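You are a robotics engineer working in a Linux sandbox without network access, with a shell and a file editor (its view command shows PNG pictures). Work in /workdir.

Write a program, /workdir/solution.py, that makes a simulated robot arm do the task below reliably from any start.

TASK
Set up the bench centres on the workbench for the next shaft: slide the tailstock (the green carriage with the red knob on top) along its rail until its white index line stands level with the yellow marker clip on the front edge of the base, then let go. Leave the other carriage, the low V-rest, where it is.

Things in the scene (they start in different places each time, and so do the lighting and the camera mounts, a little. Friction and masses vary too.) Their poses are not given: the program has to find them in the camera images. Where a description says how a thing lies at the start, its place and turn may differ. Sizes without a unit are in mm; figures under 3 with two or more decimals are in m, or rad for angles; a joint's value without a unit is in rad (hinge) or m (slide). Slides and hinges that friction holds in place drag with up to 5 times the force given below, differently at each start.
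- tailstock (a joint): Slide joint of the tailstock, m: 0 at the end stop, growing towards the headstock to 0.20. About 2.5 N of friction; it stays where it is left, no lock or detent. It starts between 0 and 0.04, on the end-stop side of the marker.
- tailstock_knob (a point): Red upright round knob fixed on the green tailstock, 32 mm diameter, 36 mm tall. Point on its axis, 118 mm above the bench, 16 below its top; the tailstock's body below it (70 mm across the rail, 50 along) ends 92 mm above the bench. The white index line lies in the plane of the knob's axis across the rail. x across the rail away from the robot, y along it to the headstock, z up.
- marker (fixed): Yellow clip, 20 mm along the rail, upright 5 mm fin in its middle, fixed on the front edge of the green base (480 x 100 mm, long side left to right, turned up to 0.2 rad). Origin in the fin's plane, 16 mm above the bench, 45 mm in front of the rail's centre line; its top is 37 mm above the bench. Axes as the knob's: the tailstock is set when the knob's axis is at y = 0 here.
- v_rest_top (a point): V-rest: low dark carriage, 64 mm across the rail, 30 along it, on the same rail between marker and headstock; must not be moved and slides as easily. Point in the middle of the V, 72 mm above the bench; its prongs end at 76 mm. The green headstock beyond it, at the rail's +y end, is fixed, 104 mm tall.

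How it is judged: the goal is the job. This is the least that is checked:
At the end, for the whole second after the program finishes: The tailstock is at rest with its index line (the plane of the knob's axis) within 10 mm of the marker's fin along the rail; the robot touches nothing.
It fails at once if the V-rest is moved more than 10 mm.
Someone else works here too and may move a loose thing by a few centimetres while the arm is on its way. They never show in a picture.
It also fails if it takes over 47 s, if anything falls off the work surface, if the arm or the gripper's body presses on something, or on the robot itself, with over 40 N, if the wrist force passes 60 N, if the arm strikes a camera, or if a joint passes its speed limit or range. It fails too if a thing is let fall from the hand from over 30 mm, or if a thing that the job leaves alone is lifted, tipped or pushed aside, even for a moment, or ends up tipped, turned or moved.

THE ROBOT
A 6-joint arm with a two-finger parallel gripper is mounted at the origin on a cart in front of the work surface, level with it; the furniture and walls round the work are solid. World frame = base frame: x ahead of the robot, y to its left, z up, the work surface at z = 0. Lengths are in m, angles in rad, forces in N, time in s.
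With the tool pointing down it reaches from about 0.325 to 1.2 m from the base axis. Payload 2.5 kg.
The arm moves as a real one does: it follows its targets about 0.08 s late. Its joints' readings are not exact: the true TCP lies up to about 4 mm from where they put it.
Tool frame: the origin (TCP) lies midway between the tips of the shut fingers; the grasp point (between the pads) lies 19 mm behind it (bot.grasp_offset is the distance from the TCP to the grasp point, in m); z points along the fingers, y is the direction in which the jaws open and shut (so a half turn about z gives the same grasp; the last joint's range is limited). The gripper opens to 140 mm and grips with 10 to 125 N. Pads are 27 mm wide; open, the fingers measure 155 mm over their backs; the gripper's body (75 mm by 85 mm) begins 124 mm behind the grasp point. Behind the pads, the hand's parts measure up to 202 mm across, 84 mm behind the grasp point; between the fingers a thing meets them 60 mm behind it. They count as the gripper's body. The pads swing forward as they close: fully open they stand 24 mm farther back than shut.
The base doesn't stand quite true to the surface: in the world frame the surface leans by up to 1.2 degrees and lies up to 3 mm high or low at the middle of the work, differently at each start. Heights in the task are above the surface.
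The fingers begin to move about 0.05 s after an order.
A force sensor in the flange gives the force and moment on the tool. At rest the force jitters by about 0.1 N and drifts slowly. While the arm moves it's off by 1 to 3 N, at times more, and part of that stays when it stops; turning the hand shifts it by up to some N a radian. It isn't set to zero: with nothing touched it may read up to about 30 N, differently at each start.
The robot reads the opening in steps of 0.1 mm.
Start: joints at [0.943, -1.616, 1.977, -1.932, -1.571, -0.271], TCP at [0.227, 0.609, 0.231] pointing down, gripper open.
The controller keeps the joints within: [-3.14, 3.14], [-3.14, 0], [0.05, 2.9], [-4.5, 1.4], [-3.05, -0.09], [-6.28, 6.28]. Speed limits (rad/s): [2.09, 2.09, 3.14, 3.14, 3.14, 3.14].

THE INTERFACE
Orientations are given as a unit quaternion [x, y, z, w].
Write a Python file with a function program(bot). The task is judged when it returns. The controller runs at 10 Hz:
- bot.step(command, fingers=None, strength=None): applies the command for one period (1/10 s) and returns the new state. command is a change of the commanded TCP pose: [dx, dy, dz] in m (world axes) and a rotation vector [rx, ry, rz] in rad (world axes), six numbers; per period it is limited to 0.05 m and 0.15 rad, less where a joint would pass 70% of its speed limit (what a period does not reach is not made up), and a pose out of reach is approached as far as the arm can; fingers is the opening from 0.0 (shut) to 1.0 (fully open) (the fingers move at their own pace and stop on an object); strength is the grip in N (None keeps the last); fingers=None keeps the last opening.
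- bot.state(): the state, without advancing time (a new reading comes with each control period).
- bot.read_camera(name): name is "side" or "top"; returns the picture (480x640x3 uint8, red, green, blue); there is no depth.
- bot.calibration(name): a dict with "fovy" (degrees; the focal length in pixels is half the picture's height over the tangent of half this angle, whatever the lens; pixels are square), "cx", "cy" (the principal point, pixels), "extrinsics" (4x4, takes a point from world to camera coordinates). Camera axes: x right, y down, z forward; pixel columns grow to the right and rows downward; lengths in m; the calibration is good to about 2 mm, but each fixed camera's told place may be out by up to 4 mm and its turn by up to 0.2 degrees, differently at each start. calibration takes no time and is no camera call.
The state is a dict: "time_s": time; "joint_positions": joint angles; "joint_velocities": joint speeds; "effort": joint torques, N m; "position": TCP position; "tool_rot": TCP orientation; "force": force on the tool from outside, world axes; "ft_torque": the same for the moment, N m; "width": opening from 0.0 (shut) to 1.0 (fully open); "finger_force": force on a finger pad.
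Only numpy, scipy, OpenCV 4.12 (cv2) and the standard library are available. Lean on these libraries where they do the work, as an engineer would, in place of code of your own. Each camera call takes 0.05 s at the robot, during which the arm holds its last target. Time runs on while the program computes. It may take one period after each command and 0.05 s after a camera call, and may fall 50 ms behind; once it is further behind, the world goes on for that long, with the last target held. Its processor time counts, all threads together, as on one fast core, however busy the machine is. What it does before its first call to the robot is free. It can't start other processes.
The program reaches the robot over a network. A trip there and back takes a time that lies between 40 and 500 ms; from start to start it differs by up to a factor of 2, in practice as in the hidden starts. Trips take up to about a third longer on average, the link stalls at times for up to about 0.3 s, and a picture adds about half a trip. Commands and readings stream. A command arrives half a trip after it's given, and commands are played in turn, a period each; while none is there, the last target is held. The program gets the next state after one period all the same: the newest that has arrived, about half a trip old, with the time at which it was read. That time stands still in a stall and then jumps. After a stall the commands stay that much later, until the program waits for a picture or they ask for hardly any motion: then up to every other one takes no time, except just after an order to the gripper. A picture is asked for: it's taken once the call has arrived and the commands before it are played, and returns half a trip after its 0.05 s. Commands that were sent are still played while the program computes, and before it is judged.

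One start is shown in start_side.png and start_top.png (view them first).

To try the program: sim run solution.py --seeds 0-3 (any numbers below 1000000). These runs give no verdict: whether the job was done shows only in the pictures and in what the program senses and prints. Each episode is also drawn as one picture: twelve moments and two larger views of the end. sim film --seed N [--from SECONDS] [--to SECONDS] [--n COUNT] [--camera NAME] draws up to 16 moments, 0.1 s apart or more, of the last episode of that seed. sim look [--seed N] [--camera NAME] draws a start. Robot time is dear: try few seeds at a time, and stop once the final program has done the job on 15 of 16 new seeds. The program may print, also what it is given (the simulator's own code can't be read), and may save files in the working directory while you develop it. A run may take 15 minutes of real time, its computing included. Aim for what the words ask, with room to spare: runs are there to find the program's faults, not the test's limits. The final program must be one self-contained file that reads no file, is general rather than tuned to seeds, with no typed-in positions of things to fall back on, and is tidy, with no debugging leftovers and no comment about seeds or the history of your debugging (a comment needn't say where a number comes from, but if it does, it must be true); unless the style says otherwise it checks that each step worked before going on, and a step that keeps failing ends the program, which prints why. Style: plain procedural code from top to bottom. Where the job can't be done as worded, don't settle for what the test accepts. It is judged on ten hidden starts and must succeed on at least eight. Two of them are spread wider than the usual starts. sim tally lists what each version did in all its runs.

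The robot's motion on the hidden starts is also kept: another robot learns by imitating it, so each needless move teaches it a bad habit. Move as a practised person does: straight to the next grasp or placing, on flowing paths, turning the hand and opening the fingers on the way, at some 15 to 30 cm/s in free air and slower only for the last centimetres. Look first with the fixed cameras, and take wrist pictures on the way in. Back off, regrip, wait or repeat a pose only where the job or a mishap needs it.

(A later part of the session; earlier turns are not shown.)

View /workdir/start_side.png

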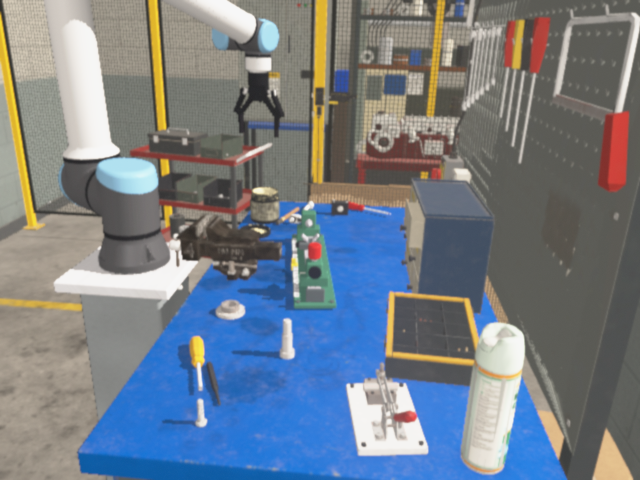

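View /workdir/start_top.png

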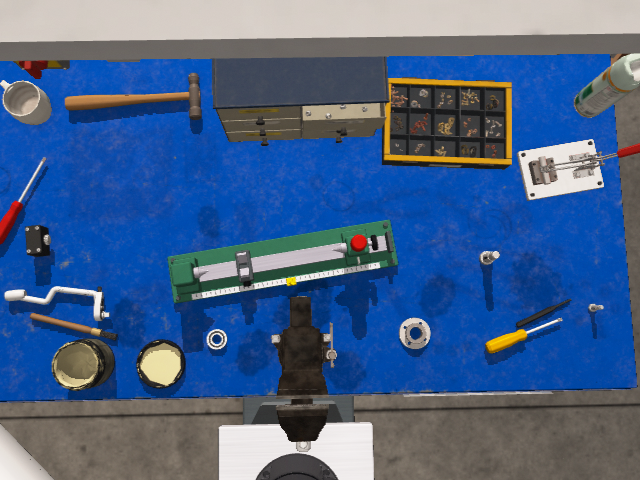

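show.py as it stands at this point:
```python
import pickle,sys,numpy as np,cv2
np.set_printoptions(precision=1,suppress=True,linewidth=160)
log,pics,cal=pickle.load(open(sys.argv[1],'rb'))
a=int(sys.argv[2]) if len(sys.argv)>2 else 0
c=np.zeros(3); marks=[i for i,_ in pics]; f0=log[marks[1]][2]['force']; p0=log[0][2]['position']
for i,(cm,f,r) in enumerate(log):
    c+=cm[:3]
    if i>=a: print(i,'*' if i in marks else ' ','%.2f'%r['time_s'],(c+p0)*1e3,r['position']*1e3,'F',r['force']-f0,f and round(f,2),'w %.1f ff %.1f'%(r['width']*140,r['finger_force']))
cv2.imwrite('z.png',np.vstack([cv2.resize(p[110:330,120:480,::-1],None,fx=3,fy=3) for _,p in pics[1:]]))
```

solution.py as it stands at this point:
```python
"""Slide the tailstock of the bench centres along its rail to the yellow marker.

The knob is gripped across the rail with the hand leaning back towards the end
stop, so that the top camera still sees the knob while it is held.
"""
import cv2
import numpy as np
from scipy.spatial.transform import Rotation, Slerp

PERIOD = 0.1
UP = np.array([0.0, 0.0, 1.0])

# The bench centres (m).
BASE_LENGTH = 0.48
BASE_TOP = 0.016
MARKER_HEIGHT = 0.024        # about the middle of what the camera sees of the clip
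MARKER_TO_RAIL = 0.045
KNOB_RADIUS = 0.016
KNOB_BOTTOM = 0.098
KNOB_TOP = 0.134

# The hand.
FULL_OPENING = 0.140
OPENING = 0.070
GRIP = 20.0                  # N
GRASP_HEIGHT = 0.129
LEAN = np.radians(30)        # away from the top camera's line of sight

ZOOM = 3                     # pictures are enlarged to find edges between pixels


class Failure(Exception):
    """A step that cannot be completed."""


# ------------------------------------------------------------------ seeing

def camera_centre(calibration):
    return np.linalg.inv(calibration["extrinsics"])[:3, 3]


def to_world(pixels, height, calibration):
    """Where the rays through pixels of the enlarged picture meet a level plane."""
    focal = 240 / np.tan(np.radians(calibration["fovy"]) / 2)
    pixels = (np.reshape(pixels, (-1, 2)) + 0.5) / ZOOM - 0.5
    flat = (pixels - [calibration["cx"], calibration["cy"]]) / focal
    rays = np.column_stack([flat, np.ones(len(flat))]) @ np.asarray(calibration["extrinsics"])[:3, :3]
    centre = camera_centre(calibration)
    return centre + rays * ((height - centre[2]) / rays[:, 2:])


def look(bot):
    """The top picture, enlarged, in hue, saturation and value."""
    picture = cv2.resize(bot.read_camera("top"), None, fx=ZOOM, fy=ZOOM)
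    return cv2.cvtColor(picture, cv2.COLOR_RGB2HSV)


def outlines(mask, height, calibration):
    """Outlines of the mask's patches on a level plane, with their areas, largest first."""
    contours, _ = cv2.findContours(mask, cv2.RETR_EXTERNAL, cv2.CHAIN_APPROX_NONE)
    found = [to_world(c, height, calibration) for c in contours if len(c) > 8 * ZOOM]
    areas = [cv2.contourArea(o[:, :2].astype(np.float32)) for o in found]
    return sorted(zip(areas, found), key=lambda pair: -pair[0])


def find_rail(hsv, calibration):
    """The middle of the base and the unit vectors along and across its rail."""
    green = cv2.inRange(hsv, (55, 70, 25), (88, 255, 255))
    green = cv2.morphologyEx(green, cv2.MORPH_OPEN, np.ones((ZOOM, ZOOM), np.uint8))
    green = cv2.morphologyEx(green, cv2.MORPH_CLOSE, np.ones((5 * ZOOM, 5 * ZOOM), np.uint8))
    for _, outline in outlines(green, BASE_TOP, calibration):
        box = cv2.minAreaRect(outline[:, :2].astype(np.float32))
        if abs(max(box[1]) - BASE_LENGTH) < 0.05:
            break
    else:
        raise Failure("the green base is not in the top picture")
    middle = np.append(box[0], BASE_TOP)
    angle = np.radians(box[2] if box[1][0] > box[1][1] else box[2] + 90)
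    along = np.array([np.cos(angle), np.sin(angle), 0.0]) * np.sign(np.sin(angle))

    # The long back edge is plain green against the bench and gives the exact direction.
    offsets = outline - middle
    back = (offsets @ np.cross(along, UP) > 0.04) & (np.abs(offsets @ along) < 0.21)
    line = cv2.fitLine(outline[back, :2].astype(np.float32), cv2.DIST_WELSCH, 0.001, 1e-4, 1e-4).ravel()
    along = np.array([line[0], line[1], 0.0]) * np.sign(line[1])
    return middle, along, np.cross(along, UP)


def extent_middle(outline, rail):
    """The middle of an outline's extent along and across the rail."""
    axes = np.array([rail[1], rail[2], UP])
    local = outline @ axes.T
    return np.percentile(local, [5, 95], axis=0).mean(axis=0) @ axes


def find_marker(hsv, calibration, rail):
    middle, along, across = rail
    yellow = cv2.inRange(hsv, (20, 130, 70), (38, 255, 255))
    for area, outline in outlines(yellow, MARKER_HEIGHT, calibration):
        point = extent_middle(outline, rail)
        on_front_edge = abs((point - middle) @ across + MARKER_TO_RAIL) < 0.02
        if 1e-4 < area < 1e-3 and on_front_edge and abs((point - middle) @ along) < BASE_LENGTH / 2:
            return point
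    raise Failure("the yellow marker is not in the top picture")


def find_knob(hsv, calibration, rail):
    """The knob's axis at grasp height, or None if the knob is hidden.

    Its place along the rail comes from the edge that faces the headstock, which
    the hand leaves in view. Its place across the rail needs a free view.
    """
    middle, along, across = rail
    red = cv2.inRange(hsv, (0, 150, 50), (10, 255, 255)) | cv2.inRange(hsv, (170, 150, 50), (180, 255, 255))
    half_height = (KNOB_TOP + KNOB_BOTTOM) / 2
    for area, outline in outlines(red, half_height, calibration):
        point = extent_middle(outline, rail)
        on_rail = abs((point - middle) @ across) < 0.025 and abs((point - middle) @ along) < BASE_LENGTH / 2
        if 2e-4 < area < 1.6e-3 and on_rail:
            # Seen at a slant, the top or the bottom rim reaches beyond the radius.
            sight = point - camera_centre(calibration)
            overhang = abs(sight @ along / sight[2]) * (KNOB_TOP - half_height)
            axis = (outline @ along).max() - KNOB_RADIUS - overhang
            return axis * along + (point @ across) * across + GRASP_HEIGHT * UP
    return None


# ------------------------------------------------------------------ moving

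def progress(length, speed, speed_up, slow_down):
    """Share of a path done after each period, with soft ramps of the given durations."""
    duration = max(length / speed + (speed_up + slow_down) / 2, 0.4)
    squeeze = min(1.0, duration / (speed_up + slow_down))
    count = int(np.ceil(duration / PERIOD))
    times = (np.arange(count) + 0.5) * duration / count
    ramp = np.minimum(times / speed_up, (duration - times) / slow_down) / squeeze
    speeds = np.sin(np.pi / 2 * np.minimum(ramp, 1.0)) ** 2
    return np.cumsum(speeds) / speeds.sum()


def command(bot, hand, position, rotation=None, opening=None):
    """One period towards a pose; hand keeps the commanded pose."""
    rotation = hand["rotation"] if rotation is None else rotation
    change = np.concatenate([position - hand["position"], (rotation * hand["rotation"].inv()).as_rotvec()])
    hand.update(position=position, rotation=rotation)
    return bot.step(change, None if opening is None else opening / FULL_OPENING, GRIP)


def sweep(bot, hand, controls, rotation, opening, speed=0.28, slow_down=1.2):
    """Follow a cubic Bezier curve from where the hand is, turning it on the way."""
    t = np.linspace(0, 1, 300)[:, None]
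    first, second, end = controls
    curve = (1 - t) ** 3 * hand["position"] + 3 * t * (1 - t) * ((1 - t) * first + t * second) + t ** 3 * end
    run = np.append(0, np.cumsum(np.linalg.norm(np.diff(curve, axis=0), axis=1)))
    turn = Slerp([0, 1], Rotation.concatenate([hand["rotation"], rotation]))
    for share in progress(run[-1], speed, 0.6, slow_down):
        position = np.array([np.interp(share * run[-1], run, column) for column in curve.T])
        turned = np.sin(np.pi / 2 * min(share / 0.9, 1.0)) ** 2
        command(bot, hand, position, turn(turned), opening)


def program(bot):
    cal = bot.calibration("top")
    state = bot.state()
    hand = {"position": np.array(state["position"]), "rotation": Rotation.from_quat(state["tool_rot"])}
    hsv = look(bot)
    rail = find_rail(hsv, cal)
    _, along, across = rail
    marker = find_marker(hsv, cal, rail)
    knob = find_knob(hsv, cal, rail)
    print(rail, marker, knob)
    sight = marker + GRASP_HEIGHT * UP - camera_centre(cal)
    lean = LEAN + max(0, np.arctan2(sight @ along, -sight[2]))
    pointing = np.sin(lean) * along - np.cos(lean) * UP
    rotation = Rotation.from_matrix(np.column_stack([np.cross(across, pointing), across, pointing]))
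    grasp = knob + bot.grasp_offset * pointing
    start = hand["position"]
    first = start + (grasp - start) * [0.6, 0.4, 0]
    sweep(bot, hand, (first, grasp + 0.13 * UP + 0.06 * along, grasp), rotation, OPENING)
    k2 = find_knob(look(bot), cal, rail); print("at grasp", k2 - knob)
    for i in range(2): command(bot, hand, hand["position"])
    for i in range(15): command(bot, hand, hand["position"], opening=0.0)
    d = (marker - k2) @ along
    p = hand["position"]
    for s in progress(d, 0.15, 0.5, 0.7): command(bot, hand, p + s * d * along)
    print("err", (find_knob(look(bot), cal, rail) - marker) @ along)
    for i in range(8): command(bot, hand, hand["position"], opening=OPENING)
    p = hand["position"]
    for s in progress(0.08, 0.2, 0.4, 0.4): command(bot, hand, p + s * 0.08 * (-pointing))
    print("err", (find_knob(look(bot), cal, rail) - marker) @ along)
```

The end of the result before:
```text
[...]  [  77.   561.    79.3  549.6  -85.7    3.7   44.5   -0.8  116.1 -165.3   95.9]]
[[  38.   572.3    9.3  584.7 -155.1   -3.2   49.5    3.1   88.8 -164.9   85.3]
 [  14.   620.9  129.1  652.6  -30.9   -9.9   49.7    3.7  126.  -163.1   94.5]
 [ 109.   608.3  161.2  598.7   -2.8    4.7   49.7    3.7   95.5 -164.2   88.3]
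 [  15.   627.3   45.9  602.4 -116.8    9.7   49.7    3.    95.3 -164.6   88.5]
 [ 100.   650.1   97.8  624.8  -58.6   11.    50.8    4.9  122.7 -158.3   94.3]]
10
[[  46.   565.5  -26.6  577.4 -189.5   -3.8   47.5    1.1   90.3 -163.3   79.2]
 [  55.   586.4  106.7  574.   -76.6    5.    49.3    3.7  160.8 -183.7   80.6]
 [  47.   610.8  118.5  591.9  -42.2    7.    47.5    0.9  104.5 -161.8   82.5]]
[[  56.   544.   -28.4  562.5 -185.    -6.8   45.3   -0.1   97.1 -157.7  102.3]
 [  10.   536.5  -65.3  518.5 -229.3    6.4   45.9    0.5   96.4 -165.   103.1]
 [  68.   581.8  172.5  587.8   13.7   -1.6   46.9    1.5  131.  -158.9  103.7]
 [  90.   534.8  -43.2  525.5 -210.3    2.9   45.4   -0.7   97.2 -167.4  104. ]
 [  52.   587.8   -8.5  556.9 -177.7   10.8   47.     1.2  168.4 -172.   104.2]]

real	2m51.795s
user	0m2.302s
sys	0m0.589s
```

```bash
cd /workdir; python3 - <<'E'
s=open('solution.py').read()
head=s[:s.index('# ------------------------------------------------------------------ moving')]
head=head.replace('''The knob is gripped across the rail with the hand leaning back towards the end
stop, so that the top camera still sees the knob while it is held.
''','''The knob is gripped from the sides with the hand leaning back towards the end
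stop, so that the top camera still sees the knob while it is held. The length of
the slide is the gap between knob and marker as that one camera sees it, so the
offset between camera and arm drops out.
''')
head=head.replace('''OPENING = 0.070
GRIP = 20.0                  # N
GRASP_HEIGHT = 0.129
LEAN = np.radians(30)        # away from the top camera's line of sight
''','''OPENING = 0.064
GRIP = 20.0                  # N
GRASP_HEIGHT = 0.129         # keeps the fingertips clear of the tailstock's body
LEAN = np.radians(30)        # away from the top camera's line of sight
HEADING = np.radians(70)     # of the fingers; keeps the knuckles off the back of the bench
RETREAT = 0.08

# Forces (N) and the give to them while the knob is held (m per N and period).
BUMP_FORCE = 25.0
JAM_FORCE = 45.0
FORCE_NOISE = 4.0
GIVE = 1.5e-5

TOLERANCE = 0.003            # aimed for while the knob is held
FINAL_TOLERANCE = 0.005      # accepted after letting go
TRIES = 3
''')
head=head.replace('''class Failure(Exception):
    """A step that cannot be completed."""


''','').replace('raise Failure','raise RuntimeError')
tail='''def gap_to_marker(bot, calibration, rail, marker):
    """How far the knob still has to go along the rail, or None if it is hidden."""
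    knob = find_knob(look(bot), calibration, rail)
    return None if knob is None else (marker - knob) @ rail[1]


# ------------------------------------------------------------------ moving

def progress(length, speed, speed_up, slow_down):
    """Share of a path done after each period, with soft ramps of the given durations."""
    duration = max(length / speed + (speed_up + slow_down) / 2, 0.4)
    squeeze = min(1.0, duration / (speed_up + slow_down))
    count = int(np.ceil(duration / PERIOD))
    times = (np.arange(count) + 0.5) * duration / count
    ramp = np.minimum(times / speed_up, (duration - times) / slow_down) / squeeze
    speeds = np.sin(np.pi / 2 * np.minimum(ramp, 1.0)) ** 2
    return np.cumsum(speeds) / speeds.sum()


def command(bot, hand, position, rotation=None, opening=None):
    """One period towards a pose; hand keeps the commanded pose."""
    rotation = hand["rotation"] if rotation is None else rotation
    change = np.append(position - hand["position"], (rotation * hand["rotation"].inv()).as_rotvec())
    hand.update(position=position, rotation=rotation)
    return bot.step(change, None if opening is None else opening / FULL_OPENING, GRIP)


def grasp_rotation(calibration, marker):
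    """The hand's orientation that leaves the knob in view all the way to the marker."""
    heading = np.array([np.cos(HEADING), np.sin(HEADING), 0.0])
    sight = marker - camera_centre(calibration)
    lean = LEAN + max(0.0, np.arctan2(sight[1], -sight[2]))
    pointing = np.sin(lean) * heading - np.cos(lean) * UP
    jaws = np.cross(heading, UP)
    return Rotation.from_matrix(np.column_stack([np.cross(jaws, pointing), jaws, pointing]))


def reach(bot, hand, goal, rotation, along):
    """Sweep to the goal in one curve that ends from above; False if the hand bumps."""
    start = hand["position"]
    first = start + (goal - start) * [0.6, 0.4, 0.0]
    second = goal + (0.13 * UP + 0.04 * along) * min(1.0, np.linalg.norm(goal - start) / 0.4)
    t = np.linspace(0, 1, 300)[:, None]
    curve = (1 - t) ** 3 * start + 3 * t * (1 - t) * ((1 - t) * first + t * second) + t ** 3 * goal
    run = np.append(0, np.cumsum(np.linalg.norm(np.diff(curve, axis=0), axis=1)))
    turn = Slerp([0, 1], Rotation.concatenate([hand["rotation"], rotation]))
    free_force = np.array(bot.state()["force"])
    for share in progress(run[-1], 0.28, 0.6, 1.3):
        position = np.array([np.interp(share * run[-1], run, column) for column in curve.T])
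        turned = np.sin(np.pi / 2 * min(share / 0.9, 1.0)) ** 2
        state = command(bot, hand, position, turn(turned), OPENING)
        if np.linalg.norm(state["force"] - free_force) > BUMP_FORCE:
            return False
    return True


def shift(bot, hand, offset):
    """Move the free hand in a straight line."""
    start = hand["position"]
    for share in progress(np.linalg.norm(offset), 0.2, 0.4, 0.4):
        command(bot, hand, start + share * offset)


def grip(bot, hand):
    """Close the fingers; True if they stop on the knob."""
    for _ in range(20):
        state = command(bot, hand, hand["position"], opening=0.0)
        width = state["width"] * FULL_OPENING
        if width < 1.4 * KNOB_RADIUS:
            return False
        if state["finger_force"] > GRIP / 2:
            return width < 3.3 * KNOB_RADIUS
    return False


def slide(bot, hand, distance, along, free_force):
    """Carry the knob along the rail, giving way to forces across it; False if it jams."""
    for share in np.diff(progress(abs(distance), 0.15, 0.5, 0.7), prepend=0):
        force = bot.state()["force"] - free_force
        if np.linalg.norm(force) > JAM_FORCE:
            return False
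        sideways = force - (force @ along) * along
        give = GIVE * (sideways - np.clip(sideways, -FORCE_NOISE, FORCE_NOISE))
        command(bot, hand, hand["position"] + share * distance * along + give)
    return True


def let_go(bot, hand):
    """Open the fingers and draw the hand back along its own axis."""
    for _ in range(20):
        state = command(bot, hand, hand["position"], opening=OPENING)
        if state["width"] * FULL_OPENING > 2.5 * KNOB_RADIUS and state["finger_force"] < 1.0:
            break
    else:
        raise RuntimeError("the fingers do not open")
    shift(bot, hand, hand["rotation"].apply([0.0, 0.0, -RETREAT]))


# ------------------------------------------------------------------ the job

def move_tailstock(bot, hand, calibration, rail, marker, knob):
    """Take the knob and slide it to the marker. Returns what went wrong, or None."""
    along = rail[1]
    rotation = grasp_rotation(calibration, marker)
    if not reach(bot, hand, knob + rotation.apply([0.0, 0.0, bot.grasp_offset]), rotation, along):
        return "the hand bumped into something on its way to the knob"

    # Someone may have moved the tailstock meanwhile: look again before closing.
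    gap = gap_to_marker(bot, calibration, rail, marker)
    if gap is None:
        return "the knob is not to be seen between the fingers"
    free_force = np.array(bot.state()["force"])
    moved = (marker - knob) @ along - gap
    if abs(moved) > TOLERANCE:
        shift(bot, hand, moved * along)
    if not grip(bot, hand):
        return "the fingers did not close on the knob"

    for _ in range(TRIES):
        if not slide(bot, hand, gap, along, free_force):
            return "the tailstock jammed"
        last_gap, gap = gap, gap_to_marker(bot, calibration, rail, marker)
        if gap is None or abs(gap) <= TOLERANCE:
            return None
        if abs(gap) > 0.8 * KNOB_RADIUS or abs(gap) > abs(last_gap):
            break
    return "the knob did not follow the hand"


def set_tailstock(bot):
    calibration = bot.calibration("top")
    state = bot.state()
    hand = {"position": np.array(state["position"]), "rotation": Rotation.from_quat(state["tool_rot"])}

    hsv = look(bot)
    rail = find_rail(hsv, calibration)
    marker = find_marker(hsv, calibration, rail)
    knob = find_knob(hsv, calibration, rail)
    if knob is None:
        raise RuntimeError("the red knob is not in the top picture")

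    for _ in range(TRIES):
        trouble = move_tailstock(bot, hand, calibration, rail, marker, knob)
        if trouble:
            print("Trouble:", trouble)
        let_go(bot, hand)
        gap = gap_to_marker(bot, calibration, rail, marker)
        if gap is None:
            raise RuntimeError("the knob is hidden, so its place cannot be checked")
        if abs(gap) <= FINAL_TOLERANCE:
            print(f"Tailstock set, {abs(gap) * 1000:.1f} mm from the marker.")
            return
        knob = knob + ((marker - knob) @ rail[1] - gap) * rail[1]
    raise RuntimeError(f"the tailstock is still {abs(gap) * 1000:.0f} mm off after {TRIES} tries")


def program(bot):
    try:
        set_tailstock(bot)
    except RuntimeError as reason:
        print("Stopped:", reason)
'''
open('solution.py','w').write(head+tail)
E
cat solution.py wrap.txt > dev.py; sim run dev.py --seeds 107; python3 show.py $(ls -t log/*|head -1) 30; cp z.png z1.png;  sim run dev.py --seeds 7; python3 show.py $(ls -t log/*|head -1) 30; python3 -c "
import cv2,numpy as np
cv2.imwrite('z.png',np.hstack([cv2.imread('z1.png'),cv2.imread('z.png')]))"
```

View /workdir/z.png

```text
seed 107: ran (14.76 s)
  peaks (forces smoothed over 0.04 s; joint_speed as a share of its limit): {'wrist_N': 49.72, 'joint_speed': 0.36}
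  printed:
    Trouble: the tailstock jammed
    Trouble: the tailstock jammed
    Trouble: the tailstock jammed
    Stopped: the tailstock is still 100 mm off after 3 tries
    log/40096.pkl
seed 107 drawn, picture: /workdir/pics/film_3_107.png
1 run
30   3.30 [650.1 -14.2 177. ] [624.6  39.7 196.9] F [ 0.5 -1.5 -1.2] 0.46 w 64.0 ff 0.0
31   3.39 [658.  -32.4 166.9] [629.5  29.4 193.8] F [-0.5  0.4 -0.3] 0.46 w 64.0 ff 0.0
32   3.51 [664.2 -47.5 156.1] [637.7  12.7 188.2] F [-0.7  0.3  0.4] 0.46 w 64.0 ff 0.0
33   3.61 [668.6 -59.1 145.3] [647.5  -8.4 179.6] F [ 1.2 -1.5 -0.1] 0.46 w 64.0 ff 0.0
34   3.69 [671.3 -67.2 135.1] [654.6 -24.4 171.5] F [-0.2  0.5 -0. ] 0.46 w 64.0 ff 0.0
35   3.80 [672.7 -72.4 126.6] [662.1 -42.2 160.1] F [0.5 0.  1.2] 0.46 w 64.0 ff 0.0
36   3.90 [673.4 -75.4 120.3] [667.1 -55.  149.2] F [ 0.2 -0.6  0.5] 0.46 w 64.0 ff 0.0
37   3.99 [673.7 -77.  116.1] [670.1 -63.7 139.6] F [-0.1 -0.3  0.2] 0.46 w 64.0 ff 0.0
38   4.10 [673.8 -77.8 113.9] [672.2 -70.6 129.6] F [ 0.  -0.4  0.5] 0.46 w 64.0 ff 0.0
39   4.20 [673.8 -78.  113.1] [673.1 -74.4 122.5] F [-0.1 -0.4 -0.9] 0.46 w 64.0 ff 0.0
40   4.30 [673.8 -78.1 113. ] [673.6 -76.4 117.6] F [ 0.3 -0.3 -0.3] 0.46 w 64.0 ff 0.0
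41 * 4.79 [673.8 -78.1 113. ] [673.8 -78.1 113. ] F [0. 0. 0.] 0.0 w 64.0 ff 0.0
42   4.89 [673.8 -78.1 113. ] [673.8 -78.1 113. ] F [-0.1 -0.4  0.2] 0.0 w 64.0 ff 0.0
43   4.97 [673.8 -78.1 113. ] [673.8 -78.  113. ] F [ 0.2 -0.2 -0.2] 0.0 w 45.9 ff 0.0
44   5.08 [673.8 -78.1 113. ] [672.7 -77.8 113. ] F [-36.8  -2.   33.4] 0.0 w 38.3 ff 17.5
45   5.17 [673.8 -78.1 113. ] [672.6 -77.7 113.1] F [-36.9  -1.5  33.2] 0.46 w 37.9 ff 17.5
46   5.28 [673.8 -78.1 113. ] [672.5 -77.7 113.1] F [-37.   -1.8  33.1] 0.46 w 37.8 ff 17.6
47   5.38 [673.8 -78.1 113. ] [673.7 -78.1 113.2] F [ 0.3 -0.5 -0.2] 0.46 w 58.2 ff 0.0
48   5.47 [673.7 -78.3 113.5] [673.8 -78.1 113.1] F [-0.2 -0.1 -0.2] None w 64.0 ff 0.0
49   5.58 [672.9 -80.5 117.2] [673.8 -78.1 113. ] F [-0.  -0.4 -0.4] None w 64.0 ff 0.0
50   5.68 [671.1 -85.7 126.1] [673.7 -78.2 113.3] F [ 0.6 -0.1 -0.4] None w 64.0 ff 0.0
51   5.78 [668.2 -93.5 139.5] [673.  -79.7 115.9] F [ 0.6 -0.6 -1.2] None w 64.0 ff 0.0
52   5.88 [ 665.  -102.3  154.6] [671.7 -83.3 122.1] F [ 0.5  0.5 -1.2] None w 64.0 ff 0.0
53   5.97 [ 662.2 -110.   167.9] [669.3 -90.  133.4] F [ 1.7  1.1 -1. ] None w 64.0 ff 0.0
54   6.08 [ 660.3 -115.2  176.8] [666.1 -99.1 149.1] F [ 0.4 -0.4 -0.1] None w 64.0 ff 0.0
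55   6.18 [ 659.5 -117.4  180.6] [ 663.3 -107.3  163.1] F [-0.2 -1.1  0.1] None w 64.0 ff 0.0
56   6.28 [ 659.4 -117.7  181. ] [ 661.2 -113.5  173.7] F [-1.3 -0.4  0.8] None w 64.0 ff 0.0
57 * 6.68 [ 659.6 -117.3  181. ] [ 659.4 -117.7  181. ] F [ 0.5 -0.  -0.8] 0.46 w 64.0 ff 0.0
58   6.78 [ 661.3 -113.8  180.3] [ 659.4 -117.6  181. ] F [ 0.4 -0.5 -0.5] 0.46 w 64.0 ff 0.0
59   6.85 [ 664.3 -106.4  176.2] [ 659.6 -117.4  181. ] F [ 0.1 -0.2 -0.2] 0.46 w 64.0 ff 0.0
60   6.97 [667.2 -97.4 167.9] [ 661.2 -114.3  180.3] F [-0.1 -1.8  0. ] 0.46 w 64.0 ff 0.0
61   7.08 [669.5 -89.4 157.5] [ 663.8 -108.1  177.1] F [-0.6 -0.2  1. ] 0.46 w 64.0 ff 0.0
62   7.17 [671.1 -83.3 146.7] [ 666.6 -100.   170.2] F [ 0.5 -0.3 -0.1] 0.46 w 64.0 ff 0.0
63   7.27 [672.3 -79.2 136.4] [668.7 -92.4 161.2] F [0.4 0.6 0.2] 0.46 w 64.0 ff 0.0
64   7.38 [673.1 -77.2 127.6] [670.8 -84.7 149. ] F [-0.2  0.4 -0.1] 0.46 w 64.0 ff 0.0
65   7.47 [673.5 -76.8 120.8] [671.9 -80.7 140.1] F [0.7 0.  0.1] 0.46 w 64.0 ff 0.0
66   7.56 [673.7 -77.3 116.4] [672.6 -78.2 132.2] F [ 0.  -0.5  0.4] 0.46 w 64.0 ff 0.0
67   7.67 [673.8 -77.8 114. ] [673.2 -76.9 123.8] F [0.6 0.2 0. ] 0.46 w 64.0 ff 0.0
68   7.76 [673.8 -78.  113.1] [673.5 -76.9 118.7] F [ 0.4 -0.2  0.2] 0.46 w 64.0 ff 0.0
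69   7.87 [673.8 -78.1 113. ] [673.7 -77.5 115. ] F [ 0.8 -0.6  0.5] 0.46 w 64.0 ff 0.0
70 * 8.26 [673.8 -78.1 113. ] [673.8 -78.1 113. ] F [ 0.1 -0.6  0.2] 0.0 w 64.0 ff 0.0
71   8.37 [673.8 -78.1 113. ] [673.8 -78.1 113. ] F [-0.2 -0.6  0.3] 0.0 w 63.1 ff 0.0
72   8.46 [673.8 -78.1 113. ] [673.8 -78.1 113. ] F [-14.7  -1.3  13.2] 0.0 w 41.8 ff 8.0
73   8.56 [673.8 -78.1 113. ] [672.7 -77.8 113.1] F [-36.6  -2.   33.4] 0.0 w 38.2 ff 17.5
74   8.67 [673.8 -78.1 113. ] [672.6 -77.7 113.1] F [-36.8  -1.7  32.9] 0.46 w 37.9 ff 17.5
75   8.77 [673.8 -78.1 113. ] [672.5 -77.7 113.1] F [-36.9  -1.9  33.1] 0.46 w 37.8 ff 17.6
76   8.86 [673.8 -78.1 113. ] [673.7 -78.1 113.2] F [ 0.2 -0.6  0.5] 0.46 w 58.2 ff 0.0
77   8.96 [673.7 -78.4 113.7] [673.8 -78.1 113.1] F [ 0.1 -0.2 -0.2] None w 64.0 ff 0.0
78   9.07 [672.6 -81.5 118.9] [673.8 -78.1 113. ] F [ 0.1  0.  -0.4] None w 64.0 ff 0.0
79   9.15 [670.1 -88.3 130.7] [673.7 -78.2 113.3] F [ 0.5 -0.1 -0.6] None w 64.0 ff 0.0
80   9.26 [666.6 -97.9 147. ] [672.9 -80.1 116.6] F [ 0.7  0.5 -1.3] None w 64.0 ff 0.0
81   9.36 [ 663.2 -107.4  163.4] [670.9 -85.2 125.3] F [-0.   0.9 -0.6] None w 64.0 ff 0.0
82   9.47 [ 660.7 -114.2  175.1] [667.7 -94.4 141. ] F [ 0.8  0.1 -0.1] None w 64.0 ff 0.0
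83   9.55 [ 659.6 -117.3  180.4] [ 665.  -102.4  154.7] F [-0.3  0.6 -0.7] None w 64.0 ff 0.0
84   9.67 [ 659.4 -117.7  181. ] [ 661.8 -111.9  170.9] F [-0.2 -1.4  1.2] None w 64.0 ff 0.0
85 * 10.08 [ 659.6 -117.3  181. ] [ 659.4 -117.7  181. ] F [-0.  -0.2 -0.2] 0.46 w 64.0 ff 0.0
86   10.18 [ 661.3 -113.8  180.3] [ 659.4 -117.7  181. ] F [ 0.  -0.4 -0.2] 0.46 w 64.0 ff 0.0
87   10.28 [ 664.3 -106.4  176.2] [ 659.6 -117.4  181. ] F [-0.2 -0.7 -0.2] 0.46 w 64.0 ff 0.0
88   10.36 [667.2 -97.4 167.9] [ 660.4 -115.8  180.7] F [ 0.3 -0.9 -0.4] 0.46 w 64.0 ff 0.0
89   10.47 [669.5 -89.4 157.5] [ 663.2 -109.7  178.1] F [-0.6 -1.  -0.4] 0.46 w 64.0 ff 0.0
90   10.57 [671.1 -83.3 146.7] [ 666.1 -101.6  171.7] F [ 0.1 -0.3 -0.2] 0.46 w 64.0 ff 0.0
91   10.68 [672.3 -79.2 136.4] [668.5 -93.  162.1] F [ 0.  -1.2 -0.3] 0.46 w 64.0 ff 0.0
92   10.78 [673.1 -77.2 127.6] [670.4 -86.  151.5] F [0.5 0.3 1.1] 0.46 w 64.0 ff 0.0
93   10.88 [673.5 -76.8 120.8] [671.9 -80.7 140.2] F [ 0.7 -0.1  1.2] 0.46 w 64.0 ff 0.0
94   10.96 [673.7 -77.3 116.4] [672.5 -78.4 132.9] F [ 1.  -0.3  1. ] 0.46 w 64.0 ff 0.0
95   11.07 [673.8 -77.8 114. ] [673.2 -76.9 123.7] F [ 0.7 -0.2 -0.6] 0.46 w 64.0 ff 0.0
96   11.18 [673.8 -78.  113.1] [673.5 -77.1 117.9] F [ 0.1 -0.7 -0.4] 0.46 w 64.0 ff 0.0
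97   11.28 [673.8 -78.1 113. ] [673.7 -77.5 115. ] F [ 0.3 -0.5 -0.6] 0.46 w 64.0 ff 0.0
98 * 11.68 [673.8 -78.1 113. ] [673.8 -78.  113. ] F [ 0.2 -0.4  0.2] 0.0 w 64.0 ff 0.0
99   11.78 [673.8 -78.1 113. ] [673.8 -78.1 113. ] F [ 0.3 -0.4  0.3] 0.0 w 64.0 ff 0.0
100   11.88 [673.8 -78.1 113. ] [673.8 -78.  113. ] F [ 0.4 -0.3  0.1] 0.0 w 43.8 ff 0.0
101   11.98 [673.8 -78.1 113. ] [672.7 -77.8 113. ] F [-37.3  -1.8  33.7] 0.0 w 38.2 ff 17.5
102   12.08 [673.8 -78.1 113. ] [672.6 -77.7 113.1] F [-37.   -2.   33.1] 0.46 w 37.9 ff 17.5
103   12.18 [673.8 -78.1 113. ] [672.5 -77.7 113.1] F [-37.1  -1.7  33.4] 0.46 w 37.8 ff 17.6
104   12.28 [673.8 -78.1 113. ] [673.7 -78.1 113.2] F [ 0.3 -0.4 -0. ] 0.46 w 56.0 ff 0.0
105   12.38 [673.7 -78.4 113.7] [673.8 -78.1 113.1] F [ 0.1 -0.2  0.4] None w 64.0 ff 0.0
106   12.47 [672.6 -81.5 118.9] [673.8 -78.1 113. ] F [-0.1 -0.8  0.2] None w 64.0 ff 0.0
107   12.58 [670.1 -88.3 130.7] [673.7 -78.2 113.4] F [ 0.5 -0.3 -0.4] None w 64.0 ff 0.0
108   12.68 [666.6 -97.9 147. ] [672.9 -80.1 116.5] F [ 0.9  0.4 -1.3] None w 64.0 ff 0.0
109   12.78 [ 663.2 -107.4  163.4] [671.1 -84.7 124.4] F [ 0.5  0.4 -1.3] None w 64.0 ff 0.0
110   12.88 [ 660.7 -114.2  175.1] [668.  -93.6 139.6] F [ 0.1 -0.2  0.4] None w 64.0 ff 0.0
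111   12.98 [ 659.6 -117.3  180.4] [ 664.7 -103.2  156.1] F [-0.1  0.2  0.1] None w 64.0 ff 0.0
112   13.08 [ 659.4 -117.7  181. ] [ 662.  -111.4  170. ] F [-0.5 -0.7  0.4] None w 64.0 ff 0.0
seed 7: ran (14.87 s)
  peaks (forces smoothed over 0.04 s; joint_speed as a share of its limit): {'wrist_N': 49.84, 'joint_speed': 0.49}
  printed:
    Trouble: the tailstock jammed
    Trouble: the tailstock jammed
    Trouble: the tailstock jammed
    Stopped: the tailstock is still 139 mm off after 3 tries
    log/63003.pkl
seed 7 drawn, picture: /workdir/pics/film_4_7.png
1 run
30   3.32 [538.7  20.1 121.8] [534.   45.1 156.7] F [ 0.2 -0.7  0.1] 0.46 w 64.0 ff 0.0
31   3.42 [538.6  18.5 117.4] [536.6  34.2 145.2] F [-0.4 -0.   0.5] 0.46 w 64.0 ff 0.0
32   3.51 [538.6  17.7 115.1] [537.9  27.4 135.6] F [ 0.1 -0.4  0. ] 0.46 w 64.0 ff 0.0
33   3.62 [538.6  17.4 114.2] [538.5  22.  125.9] F [-0.1  0.4 -0.7] 0.46 w 64.0 ff 0.0
34   3.72 [538.6  17.4 114.1] [538.6  19.7 120.4] F [ 0.3 -0.2 -0.4] 0.46 w 64.0 ff 0.0
35 * 4.25 [538.6  17.4 114.1] [538.5  17.4 114.1] F [0. 0. 0.] 0.0 w 64.0 ff 0.0
36   4.33 [538.6  17.4 114.1] [538.5  17.4 114.1] F [ 0.2  0.1 -0. ] 0.0 w 64.0 ff 0.0
37   4.46 [538.6  17.4 114.1] [538.5  17.4 114.1] F [ 0.2  0.1 -0.2] 0.0 w 50.0 ff 0.0
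38   4.56 [538.6  17.4 114.1] [537.5  17.8 113.9] F [-38.6  -1.7  33.1] 0.0 w 36.2 ff 17.7
39   4.64 [538.6  17.4 114.1] [537.3  18.  113.8] F [-37.9  -1.8  32.7] 0.46 w 35.7 ff 17.6
40   4.75 [538.6  17.4 114.1] [537.2  18.  113.8] F [-37.5  -1.8  32.7] 0.46 w 35.7 ff 17.6
41   4.85 [538.6  17.4 114.1] [537.7  17.9 113.9] F [ 0.1 -0.1 -0.5] 0.46 w 41.7 ff 0.0
42   4.92 [538.4  17.1 114.6] [538.5  17.4 114.2] F [ 0.1 -0.3  0.2] None w 60.1 ff 0.0
43   5.05 [537.5  14.5 118.1] [538.6  17.4 114.2] F [-0.   0.   0.1] None w 64.0 ff 0.0
44   5.14 [535.3   8.5 126.3] [538.5  17.3 114.2] F [0.2 0.  0. ] None w 64.0 ff 0.0
45   5.25 [532.   -0.5 138.7] [538.1  16.6 115.3] F [ 0.5 -0.1 -0.3] None w 64.0 ff 0.0
46   5.35 [528.3 -10.7 152.8] [536.9  13.5 119.5] F [ 0.1 -0.4 -1.6] None w 64.0 ff 0.0
47   5.46 [525.  -19.8 165.2] [534.3   6.4 129.2] F [ 1.   0.8 -0.8] None w 64.0 ff 0.0
48   5.55 [522.9 -25.8 173.5] [531.4  -2.  140.7] F [-0.1  0.5 -0.5] None w 64.0 ff 0.0
49   5.65 [521.9 -28.3 177. ] [528.  -12.  154.4] F [-0.1 -0.6 -0.5] None w 64.0 ff 0.0
50   5.75 [521.8 -28.6 177.4] [525.  -20.5 166.1] F [-0.3 -0.3  0.7] None w 64.0 ff 0.0
51 * 6.20 [522.  -28.2 177.4] [521.8 -28.7 177.4] F [ 0.2 -0.  -0.2] 0.46 w 64.0 ff 0.0
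52   6.30 [523.8 -24.7 176.9] [521.8 -28.6 177.4] F [ 0.   0.1 -0. ] 0.46 w 64.0 ff 0.0
53   6.40 [527.2 -16.9 173.8] [521.9 -28.4 177.4] F [ 0.1 -0.  -0.2] 0.46 w 64.0 ff 0.0
54   6.49 [530.8  -6.7 166.8] [522.7 -27.  177.2] F [-0.1  0.2  0.3] 0.46 w 64.0 ff 0.0
55   6.58 [533.8   2.6 157.6] [524.8 -22.8 176.1] F [-0.1 -0.7  0.4] 0.46 w 64.0 ff 0.0
56   6.69 [536.   10.1 147.6] [528.5 -13.8 171.6] F [ 0.1 -0.5 -0.1] 0.46 w 64.0 ff 0.0
57   6.79 [537.4  15.3 137.7] [531.6  -4.6 164.5] F [-0.2 -1.1  0.7] 0.46 w 64.0 ff 0.0
58   6.90 [538.3  18.  128.9] [534.5   4.7 154.5] F [ 0. -0. -0.] 0.46 w 64.0 ff 0.0
59   7.00 [538.6  18.7 122.1] [536.4  11.6 144.5] F [ 0.1 -0.1 -0. ] 0.46 w 64.0 ff 0.0
60   7.10 [538.6  18.4 117.6] [537.6  16.1 135. ] F [-0.1  0.5  0.4] 0.46 w 64.0 ff 0.0
61   7.20 [538.6  17.9 115.1] [538.3  18.2 126.8] F [-0.1 -0.1  0.2] 0.46 w 64.0 ff 0.0
62   7.29 [538.6  17.6 114.2] [538.5  18.7 121.1] F [0.6 0.2 0.2] 0.46 w 64.0 ff 0.0
63   7.39 [538.6  17.6 114.1] [538.5  18.3 117.1] F [ 0.1  0.1 -0.5] 0.46 w 64.0 ff 0.0
64 * 7.84 [538.6  17.6 114.1] [538.6  17.6 114.1] F [-0.  -0.2  0.1] 0.0 w 64.0 ff 0.0
65   7.93 [538.6  17.6 114.1] [538.6  17.6 114.1] F [0.2 0.1 0.2] 0.0 w 64.0 ff 0.0
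66   8.03 [538.6  17.6 114.1] [538.6  17.6 114.1] F [ 0.3 -0.1  0.2] 0.0 w 56.0 ff 0.0
67   8.11 [538.6  17.6 114.1] [538.4  17.6 114.1] F [-41.4  -4.   36.8] 0.0 w 38.1 ff 18.9
68   8.23 [538.6  17.6 114.1] [537.3  18.1 113.8] F [-37.5  -2.3  32.4] 0.46 w 35.7 ff 17.6
69   8.33 [538.6  17.6 114.1] [537.3  18.2 113.8] F [-37.5  -2.3  32.4] 0.46 w 35.7 ff 17.6
70   8.44 [538.6  17.6 114.1] [538.1  17.9 114. ] F [0.8 0.3 0.4] 0.46 w 45.6 ff 0.0
71   8.54 [538.4  17.2 114.7] [538.6  17.6 114.2] F [ 0.2 -0.3  0. ] None w 63.7 ff 0.0
72   8.64 [537.1  13.6 119.6] [538.6  17.6 114.2] F [ 0.3 -0.1 -0.3] None w 64.0 ff 0.0
73   8.74 [534.2   5.6 130.6] [538.5  17.5 114.3] F [ 0.3 -0.1 -0.6] None w 64.0 ff 0.0
74   8.84 [530.2  -5.4 145.8] [537.7  16.  116.3] F [ 0.3  0.1 -0.8] None w 64.0 ff 0.0
75   8.94 [526.2 -16.5 161. ] [535.9  11.1 123.1] F [-0.2  0.3 -0.6] None w 64.0 ff 0.0
76   9.04 [523.3 -24.4 171.9] [533.    2.9 134.3] F [ 0.5  0.7 -0.9] None w 64.0 ff 0.0
77   9.14 [522.  -28.  176.8] [529.3  -7.9 149.1] F [ 1.8 -0.1 -0.6] None w 64.0 ff 0.0
78   9.24 [521.8 -28.4 177.4] [525.8 -18.3 163.2] F [ 0.4 -0.4 -0.5] None w 64.0 ff 0.0
79 * 9.69 [522.1 -28.  177.4] [521.8 -28.5 177.4] F [-0.1  0.4  0.2] 0.46 w 64.0 ff 0.0
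80   9.78 [523.8 -24.5 176.9] [521.8 -28.4 177.4] F [ 0.   0.5 -0.1] 0.46 w 64.0 ff 0.0
81   9.89 [527.2 -16.7 173.8] [522.  -28.1 177.4] F [ 0.  -0.2  0.2] 0.46 w 64.0 ff 0.0
82   9.98 [530.8  -6.5 166.9] [523.  -26.3 177.2] F [ 0.4 -0.2 -0.4] 0.46 w 64.0 ff 0.0
83   10.09 [533.8   2.8 157.6] [525.9 -20.2 175.2] F [-0.2 -0.8 -0.1] 0.46 w 64.0 ff 0.0
84   10.18 [536.   10.4 147.6] [528.8 -12.8 171. ] F [ 0.1 -0.8 -0.2] 0.46 w 64.0 ff 0.0
85   10.28 [537.5  15.5 137.7] [532.1  -3.  163.2] F [ 0.2 -0.2 -0.2] 0.46 w 64.0 ff 0.0
86   10.37 [538.3  18.3 128.9] [534.3   4.5 155.1] F [-0.8 -0.1  0.3] 0.46 w 64.0 ff 0.0
87   10.49 [538.6  19.  122.1] [536.7  12.7 142.9] F [ 0.4 -0.3  0. ] 0.46 w 64.0 ff 0.0
88   10.59 [538.7  18.6 117.6] [537.8  16.8 133.5] F [0.7 0.2 0.7] 0.46 w 64.0 ff 0.0
89   10.68 [538.6  18.1 115.1] [538.3  18.5 126.7] F [-0.8  0.3  0.6] 0.46 w 64.0 ff 0.0
90   10.78 [538.6  17.9 114.2] [538.5  18.9 120.7] F [-0.3 -0.2 -0. ] 0.46 w 64.0 ff 0.0
91   10.87 [538.6  17.8 114.1] [538.6  18.6 117.3] F [ 0.1  0.  -0.1] 0.46 w 64.0 ff 0.0
92 * 11.33 [538.6  17.8 114.1] [538.6  17.8 114.1] F [ 0.2 -0.2  0.1] 0.0 w 64.0 ff 0.0
93   11.37 [538.6  17.8 114.1] [538.6  17.8 114.1] F [ 0.2 -0.  -0. ] 0.0 w 64.0 ff 0.0
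94   11.37 [538.6  17.8 114.1] [538.6  17.8 114.1] F [ 0.2 -0.  -0. ] 0.0 w 64.0 ff 0.0
95   11.64 [538.6  17.8 114.1] [537.6  18.3 113.9] F [-37.8  -1.5  33.4] 0.0 w 36.2 ff 17.7
96   11.73 [538.6  17.8 114.1] [537.3  18.4 113.8] F [-37.4  -2.2  32.7] 0.46 w 35.7 ff 17.6
97   11.83 [538.6  17.8 114.1] [537.3  18.4 113.8] F [-37.1  -1.9  32.5] 0.46 w 35.6 ff 17.6
98   11.93 [538.6  17.8 114.1] [537.3  18.4 113.8] F [-37.   -1.9  32.5] 0.46 w 35.6 ff 17.6
99   12.03 [538.6  17.8 114.1] [537.3  18.4 113.8] F [-37.6  -2.   32.5] 0.46 w 35.6 ff 17.6
100   12.13 [538.6  17.8 114.1] [538.3  18.  114.1] F [ 0.5 -0.   0.5] 0.46 w 49.6 ff 0.0
101   12.23 [538.4  17.4 114.7] [538.6  17.8 114.2] F [ 0.2 -0.  -0.3] None w 64.0 ff 0.0
102   12.32 [537.2  13.8 119.6] [538.6  17.8 114.2] F [ 0.3 -0.1 -0.2] None w 64.0 ff 0.0
103   12.44 [534.3   5.9 130.6] [538.6  17.8 114.1] F [ 0.2  0.  -0.2] None w 64.0 ff 0.0
104   12.53 [530.2  -5.2 145.8] [538.6  17.8 114.1] F [ 0.4 -0.   0.1] None w 64.0 ff 0.0
105   12.64 [526.2 -16.2 161. ] [538.5  17.6 114.5] F [ 0.8  0.6 -0.5] None w 64.0 ff 0.0
106   12.74 [523.3 -24.2 171.9] [537.5  15.5 117.5] F [ 1.   0.8 -0.9] None w 64.0 ff 0.0
107   12.82 [522.  -27.8 176.8] [535.7  10.7 123.9] F [ 0.2  0.9 -0.6] None w 64.0 ff 0.0
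108   12.93 [521.9 -28.2 177.4] [532.5   1.5 136.4] F [-0.5  0.9 -0.4] None w 64.0 ff 0.0
```

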